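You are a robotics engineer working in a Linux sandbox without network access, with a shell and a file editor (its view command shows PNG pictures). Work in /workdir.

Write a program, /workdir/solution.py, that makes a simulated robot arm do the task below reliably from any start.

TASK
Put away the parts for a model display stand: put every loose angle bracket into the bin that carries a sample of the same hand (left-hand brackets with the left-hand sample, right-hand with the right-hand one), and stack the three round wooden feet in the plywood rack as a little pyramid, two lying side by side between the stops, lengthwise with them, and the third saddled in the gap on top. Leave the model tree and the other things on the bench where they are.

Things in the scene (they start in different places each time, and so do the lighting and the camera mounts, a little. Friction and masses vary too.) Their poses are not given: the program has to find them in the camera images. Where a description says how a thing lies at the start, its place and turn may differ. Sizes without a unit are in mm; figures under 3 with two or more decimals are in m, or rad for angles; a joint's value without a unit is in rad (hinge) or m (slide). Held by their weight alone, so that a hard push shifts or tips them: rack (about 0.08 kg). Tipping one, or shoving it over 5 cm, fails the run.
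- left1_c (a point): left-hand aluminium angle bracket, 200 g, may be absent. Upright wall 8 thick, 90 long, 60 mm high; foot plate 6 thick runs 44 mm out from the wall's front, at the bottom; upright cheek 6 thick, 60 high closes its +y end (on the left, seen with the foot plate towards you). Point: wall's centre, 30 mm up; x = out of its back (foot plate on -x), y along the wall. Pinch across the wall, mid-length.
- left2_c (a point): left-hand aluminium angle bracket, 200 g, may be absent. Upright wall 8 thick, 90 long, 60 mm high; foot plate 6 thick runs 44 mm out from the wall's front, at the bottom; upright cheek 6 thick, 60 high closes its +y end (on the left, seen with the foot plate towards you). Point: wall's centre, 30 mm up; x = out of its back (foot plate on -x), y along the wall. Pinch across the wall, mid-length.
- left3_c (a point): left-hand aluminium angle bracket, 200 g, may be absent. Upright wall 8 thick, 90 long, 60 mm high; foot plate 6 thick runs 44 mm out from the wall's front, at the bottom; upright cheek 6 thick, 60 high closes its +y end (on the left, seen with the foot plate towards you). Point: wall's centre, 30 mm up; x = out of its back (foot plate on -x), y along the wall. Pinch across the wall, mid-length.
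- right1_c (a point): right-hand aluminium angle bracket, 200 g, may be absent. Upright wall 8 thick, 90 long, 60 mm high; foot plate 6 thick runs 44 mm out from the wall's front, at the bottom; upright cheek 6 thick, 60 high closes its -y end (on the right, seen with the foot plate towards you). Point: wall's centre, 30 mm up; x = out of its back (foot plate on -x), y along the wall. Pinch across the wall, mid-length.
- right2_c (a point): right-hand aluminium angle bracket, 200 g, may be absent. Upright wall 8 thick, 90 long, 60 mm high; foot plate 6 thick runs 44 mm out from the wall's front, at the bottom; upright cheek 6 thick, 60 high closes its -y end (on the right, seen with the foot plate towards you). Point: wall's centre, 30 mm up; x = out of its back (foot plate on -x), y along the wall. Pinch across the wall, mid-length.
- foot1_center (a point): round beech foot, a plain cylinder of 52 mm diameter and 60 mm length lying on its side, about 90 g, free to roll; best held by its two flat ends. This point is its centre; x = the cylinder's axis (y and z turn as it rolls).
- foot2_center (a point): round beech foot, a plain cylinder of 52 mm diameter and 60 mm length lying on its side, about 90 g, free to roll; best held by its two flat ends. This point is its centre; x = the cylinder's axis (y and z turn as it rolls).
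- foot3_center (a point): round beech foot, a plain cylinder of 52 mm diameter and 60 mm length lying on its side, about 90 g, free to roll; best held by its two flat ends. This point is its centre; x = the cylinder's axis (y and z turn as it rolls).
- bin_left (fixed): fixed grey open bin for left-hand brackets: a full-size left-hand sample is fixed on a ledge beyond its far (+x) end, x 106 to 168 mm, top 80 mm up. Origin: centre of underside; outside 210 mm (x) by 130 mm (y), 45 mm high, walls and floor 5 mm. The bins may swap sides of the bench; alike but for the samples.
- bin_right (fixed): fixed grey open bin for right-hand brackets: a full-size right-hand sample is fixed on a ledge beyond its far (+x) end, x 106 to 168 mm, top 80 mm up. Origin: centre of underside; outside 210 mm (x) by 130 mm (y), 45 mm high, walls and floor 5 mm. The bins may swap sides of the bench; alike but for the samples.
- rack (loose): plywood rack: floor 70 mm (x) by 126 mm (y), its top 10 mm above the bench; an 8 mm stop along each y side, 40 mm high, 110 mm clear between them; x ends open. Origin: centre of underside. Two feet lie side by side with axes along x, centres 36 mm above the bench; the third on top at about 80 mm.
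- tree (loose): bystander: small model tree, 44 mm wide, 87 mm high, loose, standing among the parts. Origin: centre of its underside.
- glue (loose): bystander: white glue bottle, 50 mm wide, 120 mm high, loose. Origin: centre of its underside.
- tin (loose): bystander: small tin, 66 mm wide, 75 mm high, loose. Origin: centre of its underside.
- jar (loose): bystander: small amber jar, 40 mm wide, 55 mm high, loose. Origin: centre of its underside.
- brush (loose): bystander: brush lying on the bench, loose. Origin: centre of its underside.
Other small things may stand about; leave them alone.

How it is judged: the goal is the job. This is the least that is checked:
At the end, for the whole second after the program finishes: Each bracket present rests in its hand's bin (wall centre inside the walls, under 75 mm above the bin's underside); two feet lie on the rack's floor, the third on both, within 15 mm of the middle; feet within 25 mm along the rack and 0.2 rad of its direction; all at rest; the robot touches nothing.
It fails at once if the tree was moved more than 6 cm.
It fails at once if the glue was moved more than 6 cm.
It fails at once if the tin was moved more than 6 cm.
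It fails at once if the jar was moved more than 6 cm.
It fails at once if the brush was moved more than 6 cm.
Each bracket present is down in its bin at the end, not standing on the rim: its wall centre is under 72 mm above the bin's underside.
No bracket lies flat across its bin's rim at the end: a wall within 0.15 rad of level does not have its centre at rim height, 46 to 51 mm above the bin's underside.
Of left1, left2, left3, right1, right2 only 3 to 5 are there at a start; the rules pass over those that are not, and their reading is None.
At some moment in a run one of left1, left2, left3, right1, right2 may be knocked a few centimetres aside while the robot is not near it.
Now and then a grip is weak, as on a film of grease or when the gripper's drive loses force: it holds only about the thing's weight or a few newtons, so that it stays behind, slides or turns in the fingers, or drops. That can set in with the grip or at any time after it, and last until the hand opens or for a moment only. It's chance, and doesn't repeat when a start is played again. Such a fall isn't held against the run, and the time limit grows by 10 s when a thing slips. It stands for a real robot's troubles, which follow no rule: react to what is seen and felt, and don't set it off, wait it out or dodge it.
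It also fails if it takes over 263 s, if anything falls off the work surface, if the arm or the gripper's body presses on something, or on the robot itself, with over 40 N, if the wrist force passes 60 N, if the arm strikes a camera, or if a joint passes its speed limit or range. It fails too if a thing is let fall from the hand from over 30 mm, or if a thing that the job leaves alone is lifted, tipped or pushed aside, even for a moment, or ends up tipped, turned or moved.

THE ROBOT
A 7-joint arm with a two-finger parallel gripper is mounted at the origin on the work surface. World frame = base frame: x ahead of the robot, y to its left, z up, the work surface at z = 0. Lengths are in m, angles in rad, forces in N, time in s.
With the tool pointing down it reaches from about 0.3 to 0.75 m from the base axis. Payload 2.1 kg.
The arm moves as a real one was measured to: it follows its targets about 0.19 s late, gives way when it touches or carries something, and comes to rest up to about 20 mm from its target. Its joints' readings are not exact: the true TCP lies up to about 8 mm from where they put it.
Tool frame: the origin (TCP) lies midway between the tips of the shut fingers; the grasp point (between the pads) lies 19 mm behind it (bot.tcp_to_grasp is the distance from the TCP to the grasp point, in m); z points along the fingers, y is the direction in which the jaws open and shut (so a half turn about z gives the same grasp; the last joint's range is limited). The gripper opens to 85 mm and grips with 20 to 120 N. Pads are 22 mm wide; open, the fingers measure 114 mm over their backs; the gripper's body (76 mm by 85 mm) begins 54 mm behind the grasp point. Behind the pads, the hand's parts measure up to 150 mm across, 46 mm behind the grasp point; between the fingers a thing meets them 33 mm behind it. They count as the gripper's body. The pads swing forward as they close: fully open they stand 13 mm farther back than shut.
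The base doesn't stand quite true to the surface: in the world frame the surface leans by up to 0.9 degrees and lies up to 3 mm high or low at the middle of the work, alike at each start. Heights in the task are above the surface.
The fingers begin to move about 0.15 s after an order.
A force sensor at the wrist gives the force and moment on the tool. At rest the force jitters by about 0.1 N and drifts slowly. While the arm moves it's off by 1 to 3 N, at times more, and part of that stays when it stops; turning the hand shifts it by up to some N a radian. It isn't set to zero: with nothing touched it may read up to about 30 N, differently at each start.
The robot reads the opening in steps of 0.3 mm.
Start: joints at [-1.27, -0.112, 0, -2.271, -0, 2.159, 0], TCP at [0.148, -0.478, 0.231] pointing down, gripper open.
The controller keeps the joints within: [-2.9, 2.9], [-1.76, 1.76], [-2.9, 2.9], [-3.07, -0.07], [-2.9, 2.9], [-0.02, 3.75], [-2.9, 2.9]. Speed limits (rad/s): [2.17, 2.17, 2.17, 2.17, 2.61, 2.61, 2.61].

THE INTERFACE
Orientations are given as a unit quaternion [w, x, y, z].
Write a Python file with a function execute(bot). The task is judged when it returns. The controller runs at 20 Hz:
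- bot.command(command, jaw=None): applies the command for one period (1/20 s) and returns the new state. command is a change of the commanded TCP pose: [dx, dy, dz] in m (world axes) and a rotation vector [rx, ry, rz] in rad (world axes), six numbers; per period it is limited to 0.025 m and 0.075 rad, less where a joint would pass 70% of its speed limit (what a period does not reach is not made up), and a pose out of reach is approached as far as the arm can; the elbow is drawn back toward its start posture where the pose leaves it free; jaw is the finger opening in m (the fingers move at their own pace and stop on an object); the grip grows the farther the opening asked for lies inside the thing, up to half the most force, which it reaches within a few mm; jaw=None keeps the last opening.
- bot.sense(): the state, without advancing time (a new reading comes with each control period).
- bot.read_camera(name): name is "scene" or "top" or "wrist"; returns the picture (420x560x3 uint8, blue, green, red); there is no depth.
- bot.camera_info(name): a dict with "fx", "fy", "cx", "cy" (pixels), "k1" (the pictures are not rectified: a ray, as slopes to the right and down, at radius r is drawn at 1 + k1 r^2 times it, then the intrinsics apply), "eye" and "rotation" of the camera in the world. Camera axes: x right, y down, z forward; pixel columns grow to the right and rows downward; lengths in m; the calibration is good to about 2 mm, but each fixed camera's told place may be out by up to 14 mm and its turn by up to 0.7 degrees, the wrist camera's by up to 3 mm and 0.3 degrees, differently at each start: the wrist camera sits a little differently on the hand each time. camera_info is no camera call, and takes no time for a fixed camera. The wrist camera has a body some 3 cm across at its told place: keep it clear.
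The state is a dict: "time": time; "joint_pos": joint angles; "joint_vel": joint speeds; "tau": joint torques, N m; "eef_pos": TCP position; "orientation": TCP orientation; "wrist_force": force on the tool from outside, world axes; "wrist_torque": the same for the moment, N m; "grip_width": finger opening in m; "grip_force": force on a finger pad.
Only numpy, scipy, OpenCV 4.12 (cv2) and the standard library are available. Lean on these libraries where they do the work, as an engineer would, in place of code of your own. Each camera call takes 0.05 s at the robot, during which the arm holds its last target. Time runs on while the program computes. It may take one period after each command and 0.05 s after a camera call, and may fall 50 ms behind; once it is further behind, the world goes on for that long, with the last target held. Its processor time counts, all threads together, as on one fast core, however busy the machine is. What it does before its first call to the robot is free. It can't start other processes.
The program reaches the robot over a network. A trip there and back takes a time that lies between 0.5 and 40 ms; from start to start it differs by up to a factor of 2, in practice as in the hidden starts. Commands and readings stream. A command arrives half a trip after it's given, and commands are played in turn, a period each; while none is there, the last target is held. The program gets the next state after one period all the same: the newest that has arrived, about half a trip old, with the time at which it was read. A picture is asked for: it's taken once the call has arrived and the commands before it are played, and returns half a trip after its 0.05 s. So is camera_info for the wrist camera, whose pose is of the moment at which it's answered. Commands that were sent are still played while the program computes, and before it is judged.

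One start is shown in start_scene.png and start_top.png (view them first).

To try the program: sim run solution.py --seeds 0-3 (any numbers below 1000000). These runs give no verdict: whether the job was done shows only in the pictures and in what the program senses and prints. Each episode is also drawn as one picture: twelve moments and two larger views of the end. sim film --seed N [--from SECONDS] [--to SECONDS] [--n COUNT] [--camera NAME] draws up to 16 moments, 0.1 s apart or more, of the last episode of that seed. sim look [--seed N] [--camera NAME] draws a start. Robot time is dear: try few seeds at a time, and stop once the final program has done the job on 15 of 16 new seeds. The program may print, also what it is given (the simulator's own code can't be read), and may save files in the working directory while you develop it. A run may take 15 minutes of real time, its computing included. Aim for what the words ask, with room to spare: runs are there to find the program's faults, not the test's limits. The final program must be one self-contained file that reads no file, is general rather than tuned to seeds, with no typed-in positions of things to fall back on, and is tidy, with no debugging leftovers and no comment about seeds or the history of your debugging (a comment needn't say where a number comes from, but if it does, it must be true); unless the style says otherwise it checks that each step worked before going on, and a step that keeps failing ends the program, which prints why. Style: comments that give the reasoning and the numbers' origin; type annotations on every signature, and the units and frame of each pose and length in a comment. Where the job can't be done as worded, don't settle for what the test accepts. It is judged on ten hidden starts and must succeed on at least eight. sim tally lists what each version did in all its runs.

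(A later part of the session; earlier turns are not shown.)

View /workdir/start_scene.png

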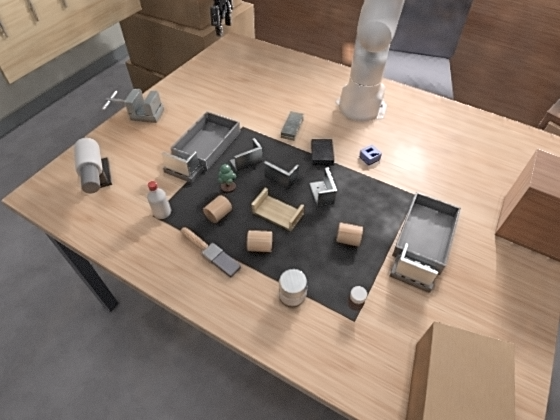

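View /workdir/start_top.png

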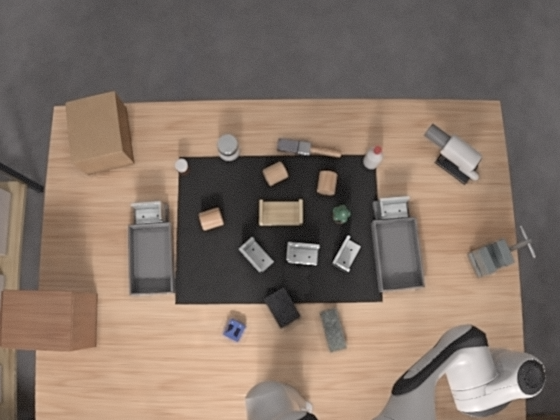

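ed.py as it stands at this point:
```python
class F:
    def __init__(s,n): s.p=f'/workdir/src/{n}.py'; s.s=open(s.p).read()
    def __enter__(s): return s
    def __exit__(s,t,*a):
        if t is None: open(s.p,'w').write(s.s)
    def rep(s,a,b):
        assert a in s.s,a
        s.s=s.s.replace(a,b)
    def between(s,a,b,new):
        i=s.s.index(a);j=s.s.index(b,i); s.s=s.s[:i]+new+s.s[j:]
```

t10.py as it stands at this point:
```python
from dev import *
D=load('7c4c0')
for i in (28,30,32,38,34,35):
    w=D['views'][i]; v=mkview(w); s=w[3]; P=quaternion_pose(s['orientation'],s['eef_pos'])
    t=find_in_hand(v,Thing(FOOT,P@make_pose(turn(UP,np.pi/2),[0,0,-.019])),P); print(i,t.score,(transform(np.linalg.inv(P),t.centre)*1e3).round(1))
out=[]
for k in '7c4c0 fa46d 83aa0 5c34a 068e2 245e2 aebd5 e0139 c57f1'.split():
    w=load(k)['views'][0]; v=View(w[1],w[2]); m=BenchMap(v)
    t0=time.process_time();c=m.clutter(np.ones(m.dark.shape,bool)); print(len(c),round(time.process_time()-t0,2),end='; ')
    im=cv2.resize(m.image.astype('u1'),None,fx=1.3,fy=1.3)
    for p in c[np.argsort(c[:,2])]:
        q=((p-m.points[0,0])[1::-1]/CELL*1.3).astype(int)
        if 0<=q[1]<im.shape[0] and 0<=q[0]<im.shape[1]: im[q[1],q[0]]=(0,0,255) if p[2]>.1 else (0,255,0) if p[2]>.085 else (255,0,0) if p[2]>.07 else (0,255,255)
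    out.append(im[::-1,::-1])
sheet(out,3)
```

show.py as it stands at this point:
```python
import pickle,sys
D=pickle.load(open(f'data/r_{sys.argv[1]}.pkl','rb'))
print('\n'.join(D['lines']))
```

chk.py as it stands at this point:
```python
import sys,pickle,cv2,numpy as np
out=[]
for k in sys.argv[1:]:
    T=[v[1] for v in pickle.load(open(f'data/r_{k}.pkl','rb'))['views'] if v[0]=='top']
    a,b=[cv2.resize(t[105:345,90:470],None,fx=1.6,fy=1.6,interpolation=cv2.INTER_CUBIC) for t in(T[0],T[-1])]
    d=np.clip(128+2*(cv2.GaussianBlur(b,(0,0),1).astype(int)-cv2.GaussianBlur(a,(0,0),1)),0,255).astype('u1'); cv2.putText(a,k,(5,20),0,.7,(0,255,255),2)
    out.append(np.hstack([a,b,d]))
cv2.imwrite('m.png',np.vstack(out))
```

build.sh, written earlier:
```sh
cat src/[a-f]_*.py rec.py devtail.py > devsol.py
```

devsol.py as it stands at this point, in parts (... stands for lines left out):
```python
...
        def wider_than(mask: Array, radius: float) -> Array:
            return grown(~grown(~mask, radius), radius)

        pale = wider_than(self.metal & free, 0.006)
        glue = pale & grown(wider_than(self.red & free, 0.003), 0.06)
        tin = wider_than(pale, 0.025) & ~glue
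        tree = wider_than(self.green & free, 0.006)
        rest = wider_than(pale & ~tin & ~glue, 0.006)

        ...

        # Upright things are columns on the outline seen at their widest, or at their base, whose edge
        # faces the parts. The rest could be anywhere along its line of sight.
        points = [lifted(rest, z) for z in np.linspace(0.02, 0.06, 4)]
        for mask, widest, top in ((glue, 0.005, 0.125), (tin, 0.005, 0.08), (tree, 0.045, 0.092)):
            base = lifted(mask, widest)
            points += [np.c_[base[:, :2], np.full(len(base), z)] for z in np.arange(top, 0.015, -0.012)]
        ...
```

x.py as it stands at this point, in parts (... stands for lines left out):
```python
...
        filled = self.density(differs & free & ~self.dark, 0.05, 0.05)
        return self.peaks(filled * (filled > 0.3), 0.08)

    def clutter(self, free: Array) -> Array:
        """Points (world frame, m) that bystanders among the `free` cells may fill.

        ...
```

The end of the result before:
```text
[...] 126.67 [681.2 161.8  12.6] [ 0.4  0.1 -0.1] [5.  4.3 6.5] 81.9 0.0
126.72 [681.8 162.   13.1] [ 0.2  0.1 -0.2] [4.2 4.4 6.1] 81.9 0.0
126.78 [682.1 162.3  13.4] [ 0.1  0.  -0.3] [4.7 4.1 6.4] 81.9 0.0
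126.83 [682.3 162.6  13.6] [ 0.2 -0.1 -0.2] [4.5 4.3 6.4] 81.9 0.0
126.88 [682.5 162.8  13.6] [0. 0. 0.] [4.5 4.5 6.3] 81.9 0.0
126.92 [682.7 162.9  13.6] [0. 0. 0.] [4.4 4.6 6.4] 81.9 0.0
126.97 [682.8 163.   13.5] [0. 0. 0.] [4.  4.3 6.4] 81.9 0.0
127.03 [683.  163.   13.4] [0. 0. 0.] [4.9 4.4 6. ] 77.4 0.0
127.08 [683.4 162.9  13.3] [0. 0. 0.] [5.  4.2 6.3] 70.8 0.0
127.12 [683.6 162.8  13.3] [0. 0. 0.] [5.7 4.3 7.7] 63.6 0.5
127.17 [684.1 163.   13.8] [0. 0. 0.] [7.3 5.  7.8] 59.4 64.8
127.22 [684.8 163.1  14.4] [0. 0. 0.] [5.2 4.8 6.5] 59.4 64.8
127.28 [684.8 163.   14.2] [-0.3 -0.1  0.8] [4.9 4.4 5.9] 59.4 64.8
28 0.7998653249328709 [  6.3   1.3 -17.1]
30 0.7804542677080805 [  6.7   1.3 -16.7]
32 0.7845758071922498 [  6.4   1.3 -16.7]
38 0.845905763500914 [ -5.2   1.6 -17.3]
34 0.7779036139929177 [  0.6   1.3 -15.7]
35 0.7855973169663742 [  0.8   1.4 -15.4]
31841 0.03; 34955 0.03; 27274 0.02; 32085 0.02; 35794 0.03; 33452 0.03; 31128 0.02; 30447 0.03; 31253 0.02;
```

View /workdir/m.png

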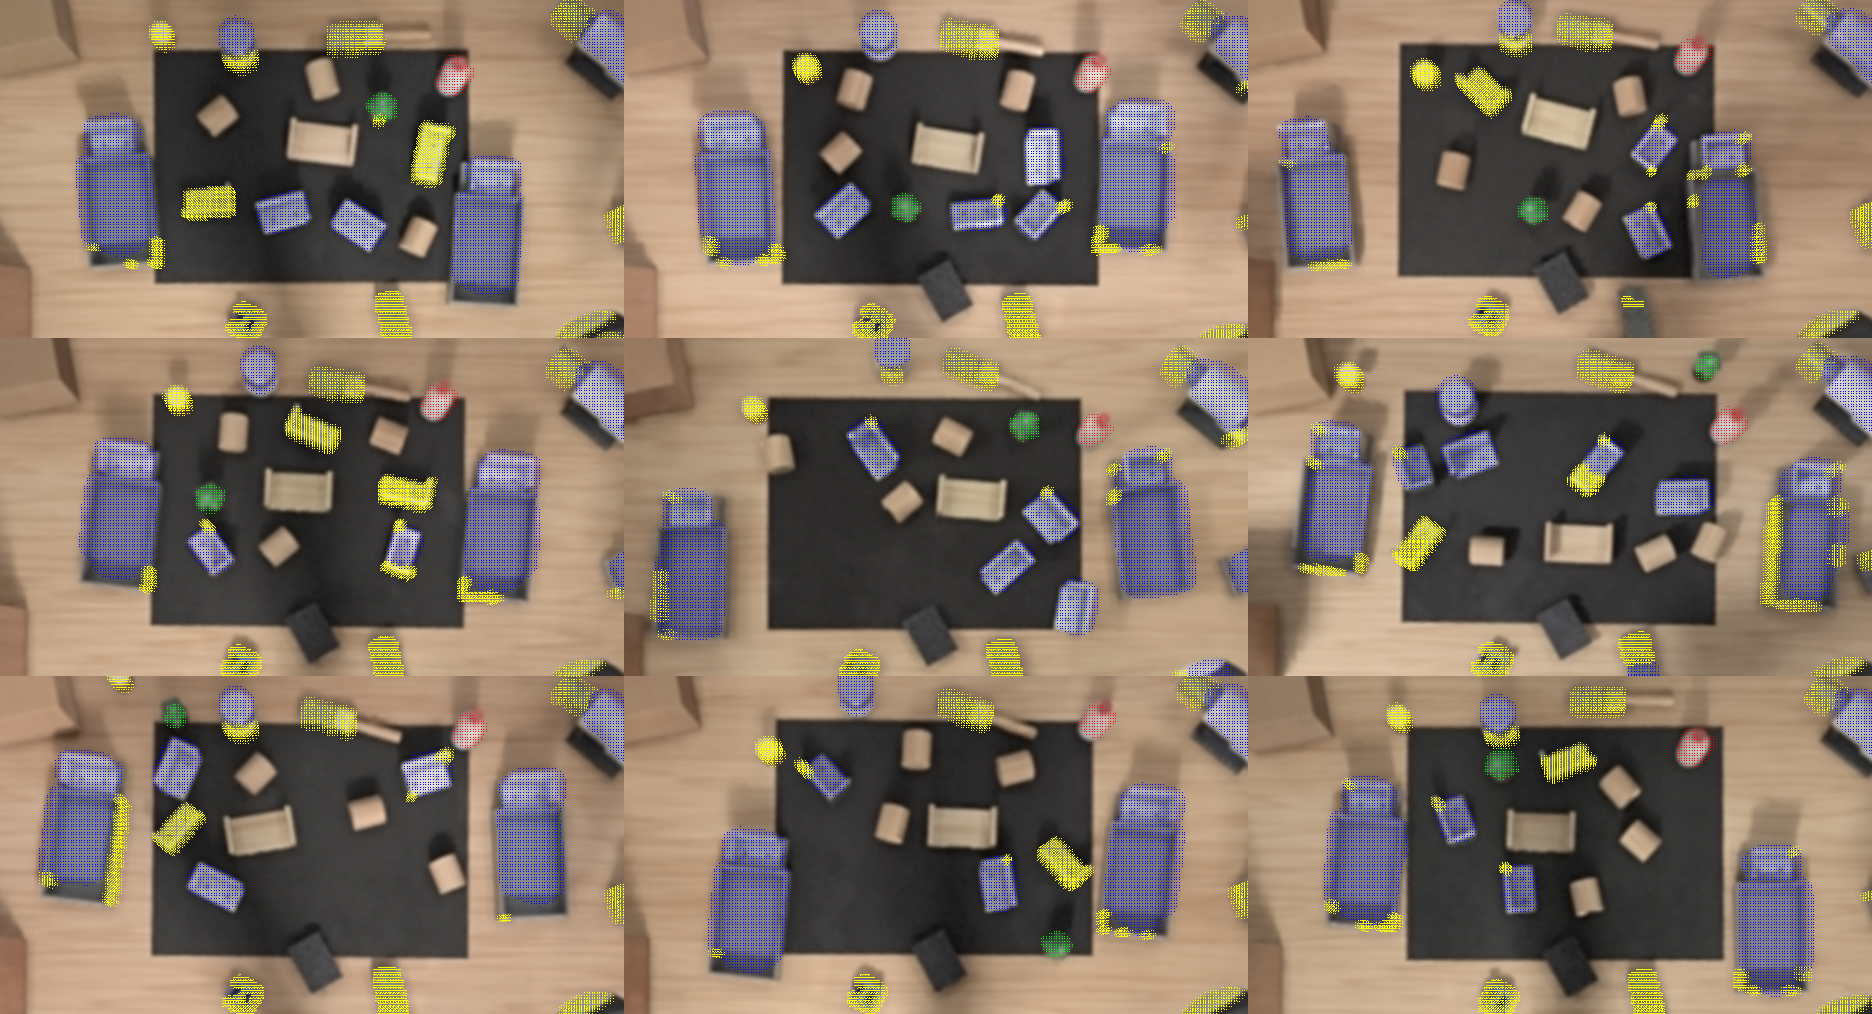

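```bash
cd /workdir; python - <<'E'
from ed import F
with F('d_map') as f:
    f.rep("        pale = wider_than(self.metal & free, 0.006)\n","        pale = wider_than(~wider_than(~(self.metal & free), 0.005), 0.006)  # thin gaps shut, specks dropped\n")
    f.rep("        tin = wider_than(pale, 0.025) & ~glue\n","        tin = pale & grown(wider_than(pale, 0.025), 0.025) & ~glue\n")
    f.rep("        points = [lifted(rest, z) for z in np.linspace(0.02, 0.06, 4)]\n","        points = [lifted(rest, z) for z in np.linspace(0.02, 0.06, 4)] + [lifted(self.handles(rest) & free, 0.028)]\n")
    f.rep("    def clutter(",'''    def handles(self, heads: Array) -> Array:
        """Wooden cells in line with a long patch of `heads`: the brush's handle looks like the bench."""
        lines = np.zeros(heads.shape, np.uint8)
        for contour in cv2.findContours(heads.astype(np.uint8), cv2.RETR_EXTERNAL, cv2.CHAIN_APPROX_NONE)[0]:
            sides = cv2.minAreaRect(contour)[1]
            if max(sides) > 1.8 * min(sides) and max(sides) > 0.06 / CELL:
                along, middle = cv2.fitLine(contour, cv2.DIST_L2, 0, 0.01, 0.01).reshape(2, 2)
                ends = [(middle + side * along * 0.15 / CELL).astype(int).tolist() for side in (-1, 1)]
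                cv2.line(lines, *ends, 1, round(0.02 / CELL))
        return (lines > 0) & self.wood

    def clutter(''')
E
sh build.sh; python t10.py >/dev/null; cp m.png m2.png; cat devsol.py inj_feet.py > x.py;  sim run x.py --seeds 7-8; for k in 7c4c0 fa46d; do python show.py $k | grep -E 'align|at grasp|in hand|aim_at|lowered|##'; done; python chk.py 7c4c0 fa46d
```

View /workdir/m2.png

View /workdir/m.png

```text
seed 7: stopped at 0.00 s: the program stopped with an error, or used up its computing time (0.0 s)
  peaks (forces smoothed over 0.04 s; joint_speed as a share of its limit): {'wrist_N': 0.0, 'joint_speed': 0.0}
  printed:
    Traceback (most recent call last):
      File "/workdir/x.py", line 1842, in <module>
        _sv=Job.survey
            ^^^^^^^^^^
    AttributeError: type object 'Job' has no attribute 'survey'
seed 8: stopped at 0.00 s: the program stopped with an error, or used up its computing time (0.0 s)
  peaks (forces smoothed over 0.04 s; joint_speed as a share of its limit): {'wrist_N': 0.0, 'joint_speed': 0.0}
  printed:
    Traceback (most recent call last):
      File "/workdir/x.py", line 1842, in <module>
        _sv=Job.survey
            ^^^^^^^^^^
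    AttributeError: type object 'Job' has no attribute 'survey'
2 run
17.2 v7 aim_at left-hand bracket 0.889 [0.467 0.197 0.040] [-1.6 4.5 0.0]
19.6 v7 at grasp [0.5 0.0 0.3 0.2 -2.7 -6.5] 0.008 0.030 [0.001 -0.004 0.000] 1.656 0.050
21.0 v8 in hand 0.681 [2.5 0.1 1.5] [-0.029 0.012 -0.004] 61.938
25.3 v9 in hand 0.691 [0.7 1.6 2.4] [0.029 -0.006 -0.007] 61.970
28.5 v9 lowered [0.296 -0.131 0.178] True 62.895
33.8 v11 aim_at right-hand bracket 0.895 [0.553 -0.236 0.034] [0.5 3.0 -2.9]
36.5 v11 at grasp [1.4 -0.1 -0.8 3.6 1.3 -0.2] 0.008 0.030 [-0.004 0.000 0.000] -0.190 0.027
37.9 v12 in hand 0.700 [-1.5 1.6 1.6] [-0.002 0.001 -0.002] 61.427
42.9 v13 in hand 0.626 [0.432 0.281 -0.291] [0.002 -0.006 0.005] 61.408
46.6 v13 lowered [-0.2 0.2 -3.4] True 62.666
51.5 v15 aim_at right-hand bracket 0.869 [0.440 0.053 0.037] [0.9 9.0 1.2]
54.0 v15 at grasp [0.1 0.2 0.5 0.5 -2.9 0.1] 0.008 0.030 [-0.003 0.001 0.000] -1.299 0.050
55.4 v16 in hand 0.703 [-2.3 1.7 1.3] [-0.002 0.003 -0.001] 60.244
58.6 v17 in hand 0.619 [0.344 0.102 -0.326] [0.007 -0.004 0.000] 60.030
62.1 v17 lowered [0.1 0.2 -3.2] True 61.152
67.4 v19 aim_at left-hand bracket 0.757 [0.414 -0.092 0.036] [-0.5 7.0 -2.3]
69.9 v19 at grasp [1.1 -0.1 0.8 -0.6 -3.2 -0.0] 0.008 0.030 [-0.002 0.000 0.000] -2.139 0.050
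71.3 v20 in hand 0.694 [-1.3 1.8 2.0] [0.001 0.009 -0.006] 60.397
74.1 v21 in hand 0.689 [-0.117 0.236 0.464] [0.002 -0.005 0.007] 60.242
77.3 v21 lowered [0.145 0.129 -0.453] True 61.605
81.7 v23 aim_at foot 0.974 [0.391 -0.210 0.031] [-2.6 -1.3 -0.4]
84.5 v23 at grasp [1.5 -0.8 0.4 -0.6 -0.7 -1.9] 0.060 0.082 [-0.000 -0.000 0.000] -2.008 0.033
85.9 v24 in hand 0.624 [-3.8 1.4 1.8] [0.004 0.001 -0.010] 64.493
90.0 v25 in hand 0.784 [0.298 0.131 0.597] [0.000 -0.000 0.000] 64.496
94.0 v25 lowered [-0.8 -0.4 -3.8] True 64.652
101.4 v27 aim_at foot 0.973 [0.701 -0.026 0.031] [1.0 -2.5 -0.3]
104.3 v27 at grasp [-0.2 -0.1 0.1 2.9 1.5 6.4] 0.060 0.082 [-0.289 -0.081 0.000] 1.844 0.009
105.7 v28 in hand 0.586 [9.3 1.7 9.3] [-0.001 0.000 0.004] 15.579
107.0 v28 lowered [-4.6 -0.5 -0.1] False 15.582
## 109 s: the foot was not held firmly and is set down again
110.9 v29 aim_at foot 0.975 [0.698 -0.025 0.031] [-2.5 1.0 0.2]
113.8 v29 at grasp [-0.3 0.3 0.0 3.8 -0.1 1.4] 0.060 0.082 [-0.289 -0.080 0.000] 1.841 0.010
115.2 v30 in hand 0.610 [9.8 0.3 11.2] [-0.002 0.000 0.002] 65.001
116.7 v30 lowered [-4.1 -1.6 1.1] True 65.084
## 119 s: the foot was not held firmly and is set down again
120.5 v31 aim_at foot 0.975 [0.695 -0.023 0.031] [-3.2 2.9 -0.2]
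123.5 v31 at grasp [-0.3 0.3 0.1 3.6 -0.1 1.5] 0.060 0.082 [-0.290 -0.077 0.000] 1.832 0.013
124.9 v32 in hand 0.636 [10.1 -0.0 12.9] [0.007 0.000 0.000] 64.997
126.3 v32 lowered [-4.1 -1.6 1.1] True 65.106
## 128 s: the foot was not held firmly and is set down again
130.7 v33 aim_at foot 0.923 [0.631 0.176 0.033] [-1.1 5.3 0.9]
133.7 v33 at grasp [-0.8 0.1 1.3 1.4 0.6 -8.8] 0.060 0.082 [0.193 -0.230 0.000] 0.697 0.017
135.1 v34 in hand 0.756 [0.5 1.3 4.3] [-0.004 -0.000 -0.009] 64.884
138.6 v35 in hand 0.771 [0.247 -0.134 0.304] [0.007 -0.000 -0.008] 64.721
143.0 v35 lowered [-0.1 0.1 -4.0] True 64.990
149.8 v37 aim_at foot 0.968 [0.690 -0.022 0.031] [-1.9 -2.2 -0.3]
152.8 v37 at grasp [-0.2 -0.1 -0.1 1.6 0.2 2.8] 0.060 0.082 [-0.291 -0.074 0.000] -1.320 0.003
154.2 v38 in hand 0.831 [-5.3 1.7 1.5] [0.002 0.000 -0.005] 65.163
157.4 v39 in hand 0.797 [0.037 -0.149 -0.036] [0.004 0.000 -0.003] 64.922
161.6 v39 lowered [1.6 2.3 -2.5] True 65.327
## done: 2 left-hand and 2 right-hand brackets are in their bins, and the feet are stacked
15.1 v7 aim_at right-hand bracket 0.782 [0.447 0.183 0.038] [-3.6 4.0 -2.1]
17.5 v7 at grasp [1.0 -0.4 0.2 0.1 -2.3 -0.5] 0.008 0.030 [-0.001 -0.002 0.000] -0.833 0.032
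18.9 v8 in hand 0.683 [-2.7 1.8 1.1] [0.002 -0.002 0.003] 60.491
23.4 v9 in hand 0.612 [0.342 0.083 0.338] [0.003 0.000 0.000] 60.359
27.2 v9 lowered [-0.1 0.1 1.6] True 61.075
32.1 v11 aim_at right-hand bracket 0.832 [0.444 -0.168 0.033] [-0.3 30.5 -3.1]
33.7 v12 aim_at right-hand bracket 0.911 [0.444 -0.167 0.035] [0.1 0.4 1.6]
36.2 v12 at grasp [0.6 -0.4 0.5 -1.5 -2.6 0.3] 0.008 0.030 [-0.003 -0.000 0.000] -0.783 0.044
37.5 v13 in hand 0.741 [-2.6 1.7 1.8] [0.003 -0.001 0.002] 60.059
41.1 v14 in hand 0.691 [0.261 -0.299 0.012] [-0.000 -0.003 -0.006] 59.974
44.6 v14 lowered [0.310 0.038 0.052] True 60.877
50.0 v16 aim_at left-hand bracket 0.842 [0.551 -0.201 0.033] [-2.0 3.1 -1.3]
52.6 v16 at grasp [0.9 -0.5 -0.5 1.2 -2.1 -0.5] 0.008 0.030 [-0.002 0.000 0.000] 0.034 0.050
53.9 v17 in hand 0.633 [-1.1 1.8 -2.1] [-0.007 0.003 0.001] 60.280
58.8 v18 in hand 0.608 [0.444 0.087 -0.681] [-0.001 -0.003 0.003] 60.180
62.4 v18 lowered [0.6 0.5 2.7] True 60.771
67.7 v20 aim_at left-hand bracket 0.856 [0.447 -0.045 0.036] [5.0 3.8 -0.1]
70.4 v20 at grasp [1.7 -0.2 1.1 -0.8 -1.7 0.0] 0.008 0.030 [-0.002 -0.003 0.000] 1.622 0.050
71.8 v21 in hand 0.694 [2.7 0.4 0.4] [-0.033 0.005 0.006] 60.428
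76.8 v22 in hand 0.593 [0.7 3.6 1.9] [-0.025 -0.009 0.009] 60.336
80.4 v22 lowered [0.185 0.065 0.005] True 61.133
86.2 v24 aim_at foot 0.985 [0.562 0.189 0.033] [-2.4 4.0 -0.1]
88.7 v24 at grasp [1.6 0.2 -0.5 -1.2 -2.0 -1.4] 0.060 0.082 [-0.000 -0.000 0.000] 0.789 0.037
90.1 v25 in hand 0.814 [0.2 1.5 4.2] [0.002 -0.000 -0.001] 64.453
93.3 v26 in hand 0.799 [0.234 -0.169 0.440] [0.008 0.000 -0.001] 64.452
97.4 v26 lowered [-0.3 0.2 -2.2] True 66.788
104.4 v28 aim_at foot 0.984 [0.682 -0.153 0.028] [0.1 4.9 -0.3]
107.1 v28 at grasp [2.0 -0.7 -1.4 -0.9 1.0 -2.8] 0.060 0.082 [0.000 0.000 0.000] 1.325 0.012
108.5 v29 in hand 0.800 [4.4 1.4 1.3] [-0.004 -0.000 -0.002] 64.974
112.3 v30 in hand 0.781 [-0.033 0.078 -0.081] [0.005 0.000 -0.003] 64.830
117.0 v30 lowered [-0.5 1.8 -2.9] True 64.969
124.0 v32 aim_at foot 0.975 [0.685 0.163 0.031] [-1.2 3.5 -0.1]
126.8 v32 at grasp [2.3 0.1 -1.2 -1.2 1.2 0.2] 0.060 0.082 [0.000 0.000 0.000] 1.298 -0.001
128.2 v33 in hand 0.800 [1.9 1.4 1.5] [0.003 0.000 -0.001] 8.574
129.5 v33 lowered [-3.0 -0.5 -0.1] False 8.582
## 132 s: the foot was not held firmly and is set down again
132.2 v34 aim_at foot 0.984 [0.686 0.161 0.031] [1.5 -1.4 0.1]
135.0 v34 at grasp [2.4 0.4 -1.2 -1.2 -0.6 0.0] 0.060 0.082 [0.000 0.000 0.000] 1.296 -0.002
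136.4 v35 in hand 0.797 [1.9 1.5 2.2] [0.004 -0.000 -0.002] 65.361
140.0 v36 in hand 0.782 [0.054 -0.070 0.144] [-0.000 0.000 0.000] 65.265
144.1 v36 lowered [2.2 2.0 -2.0] True 65.472
## done: 2 left-hand and 2 right-hand brackets are in their bins, and the feet are stacked
```

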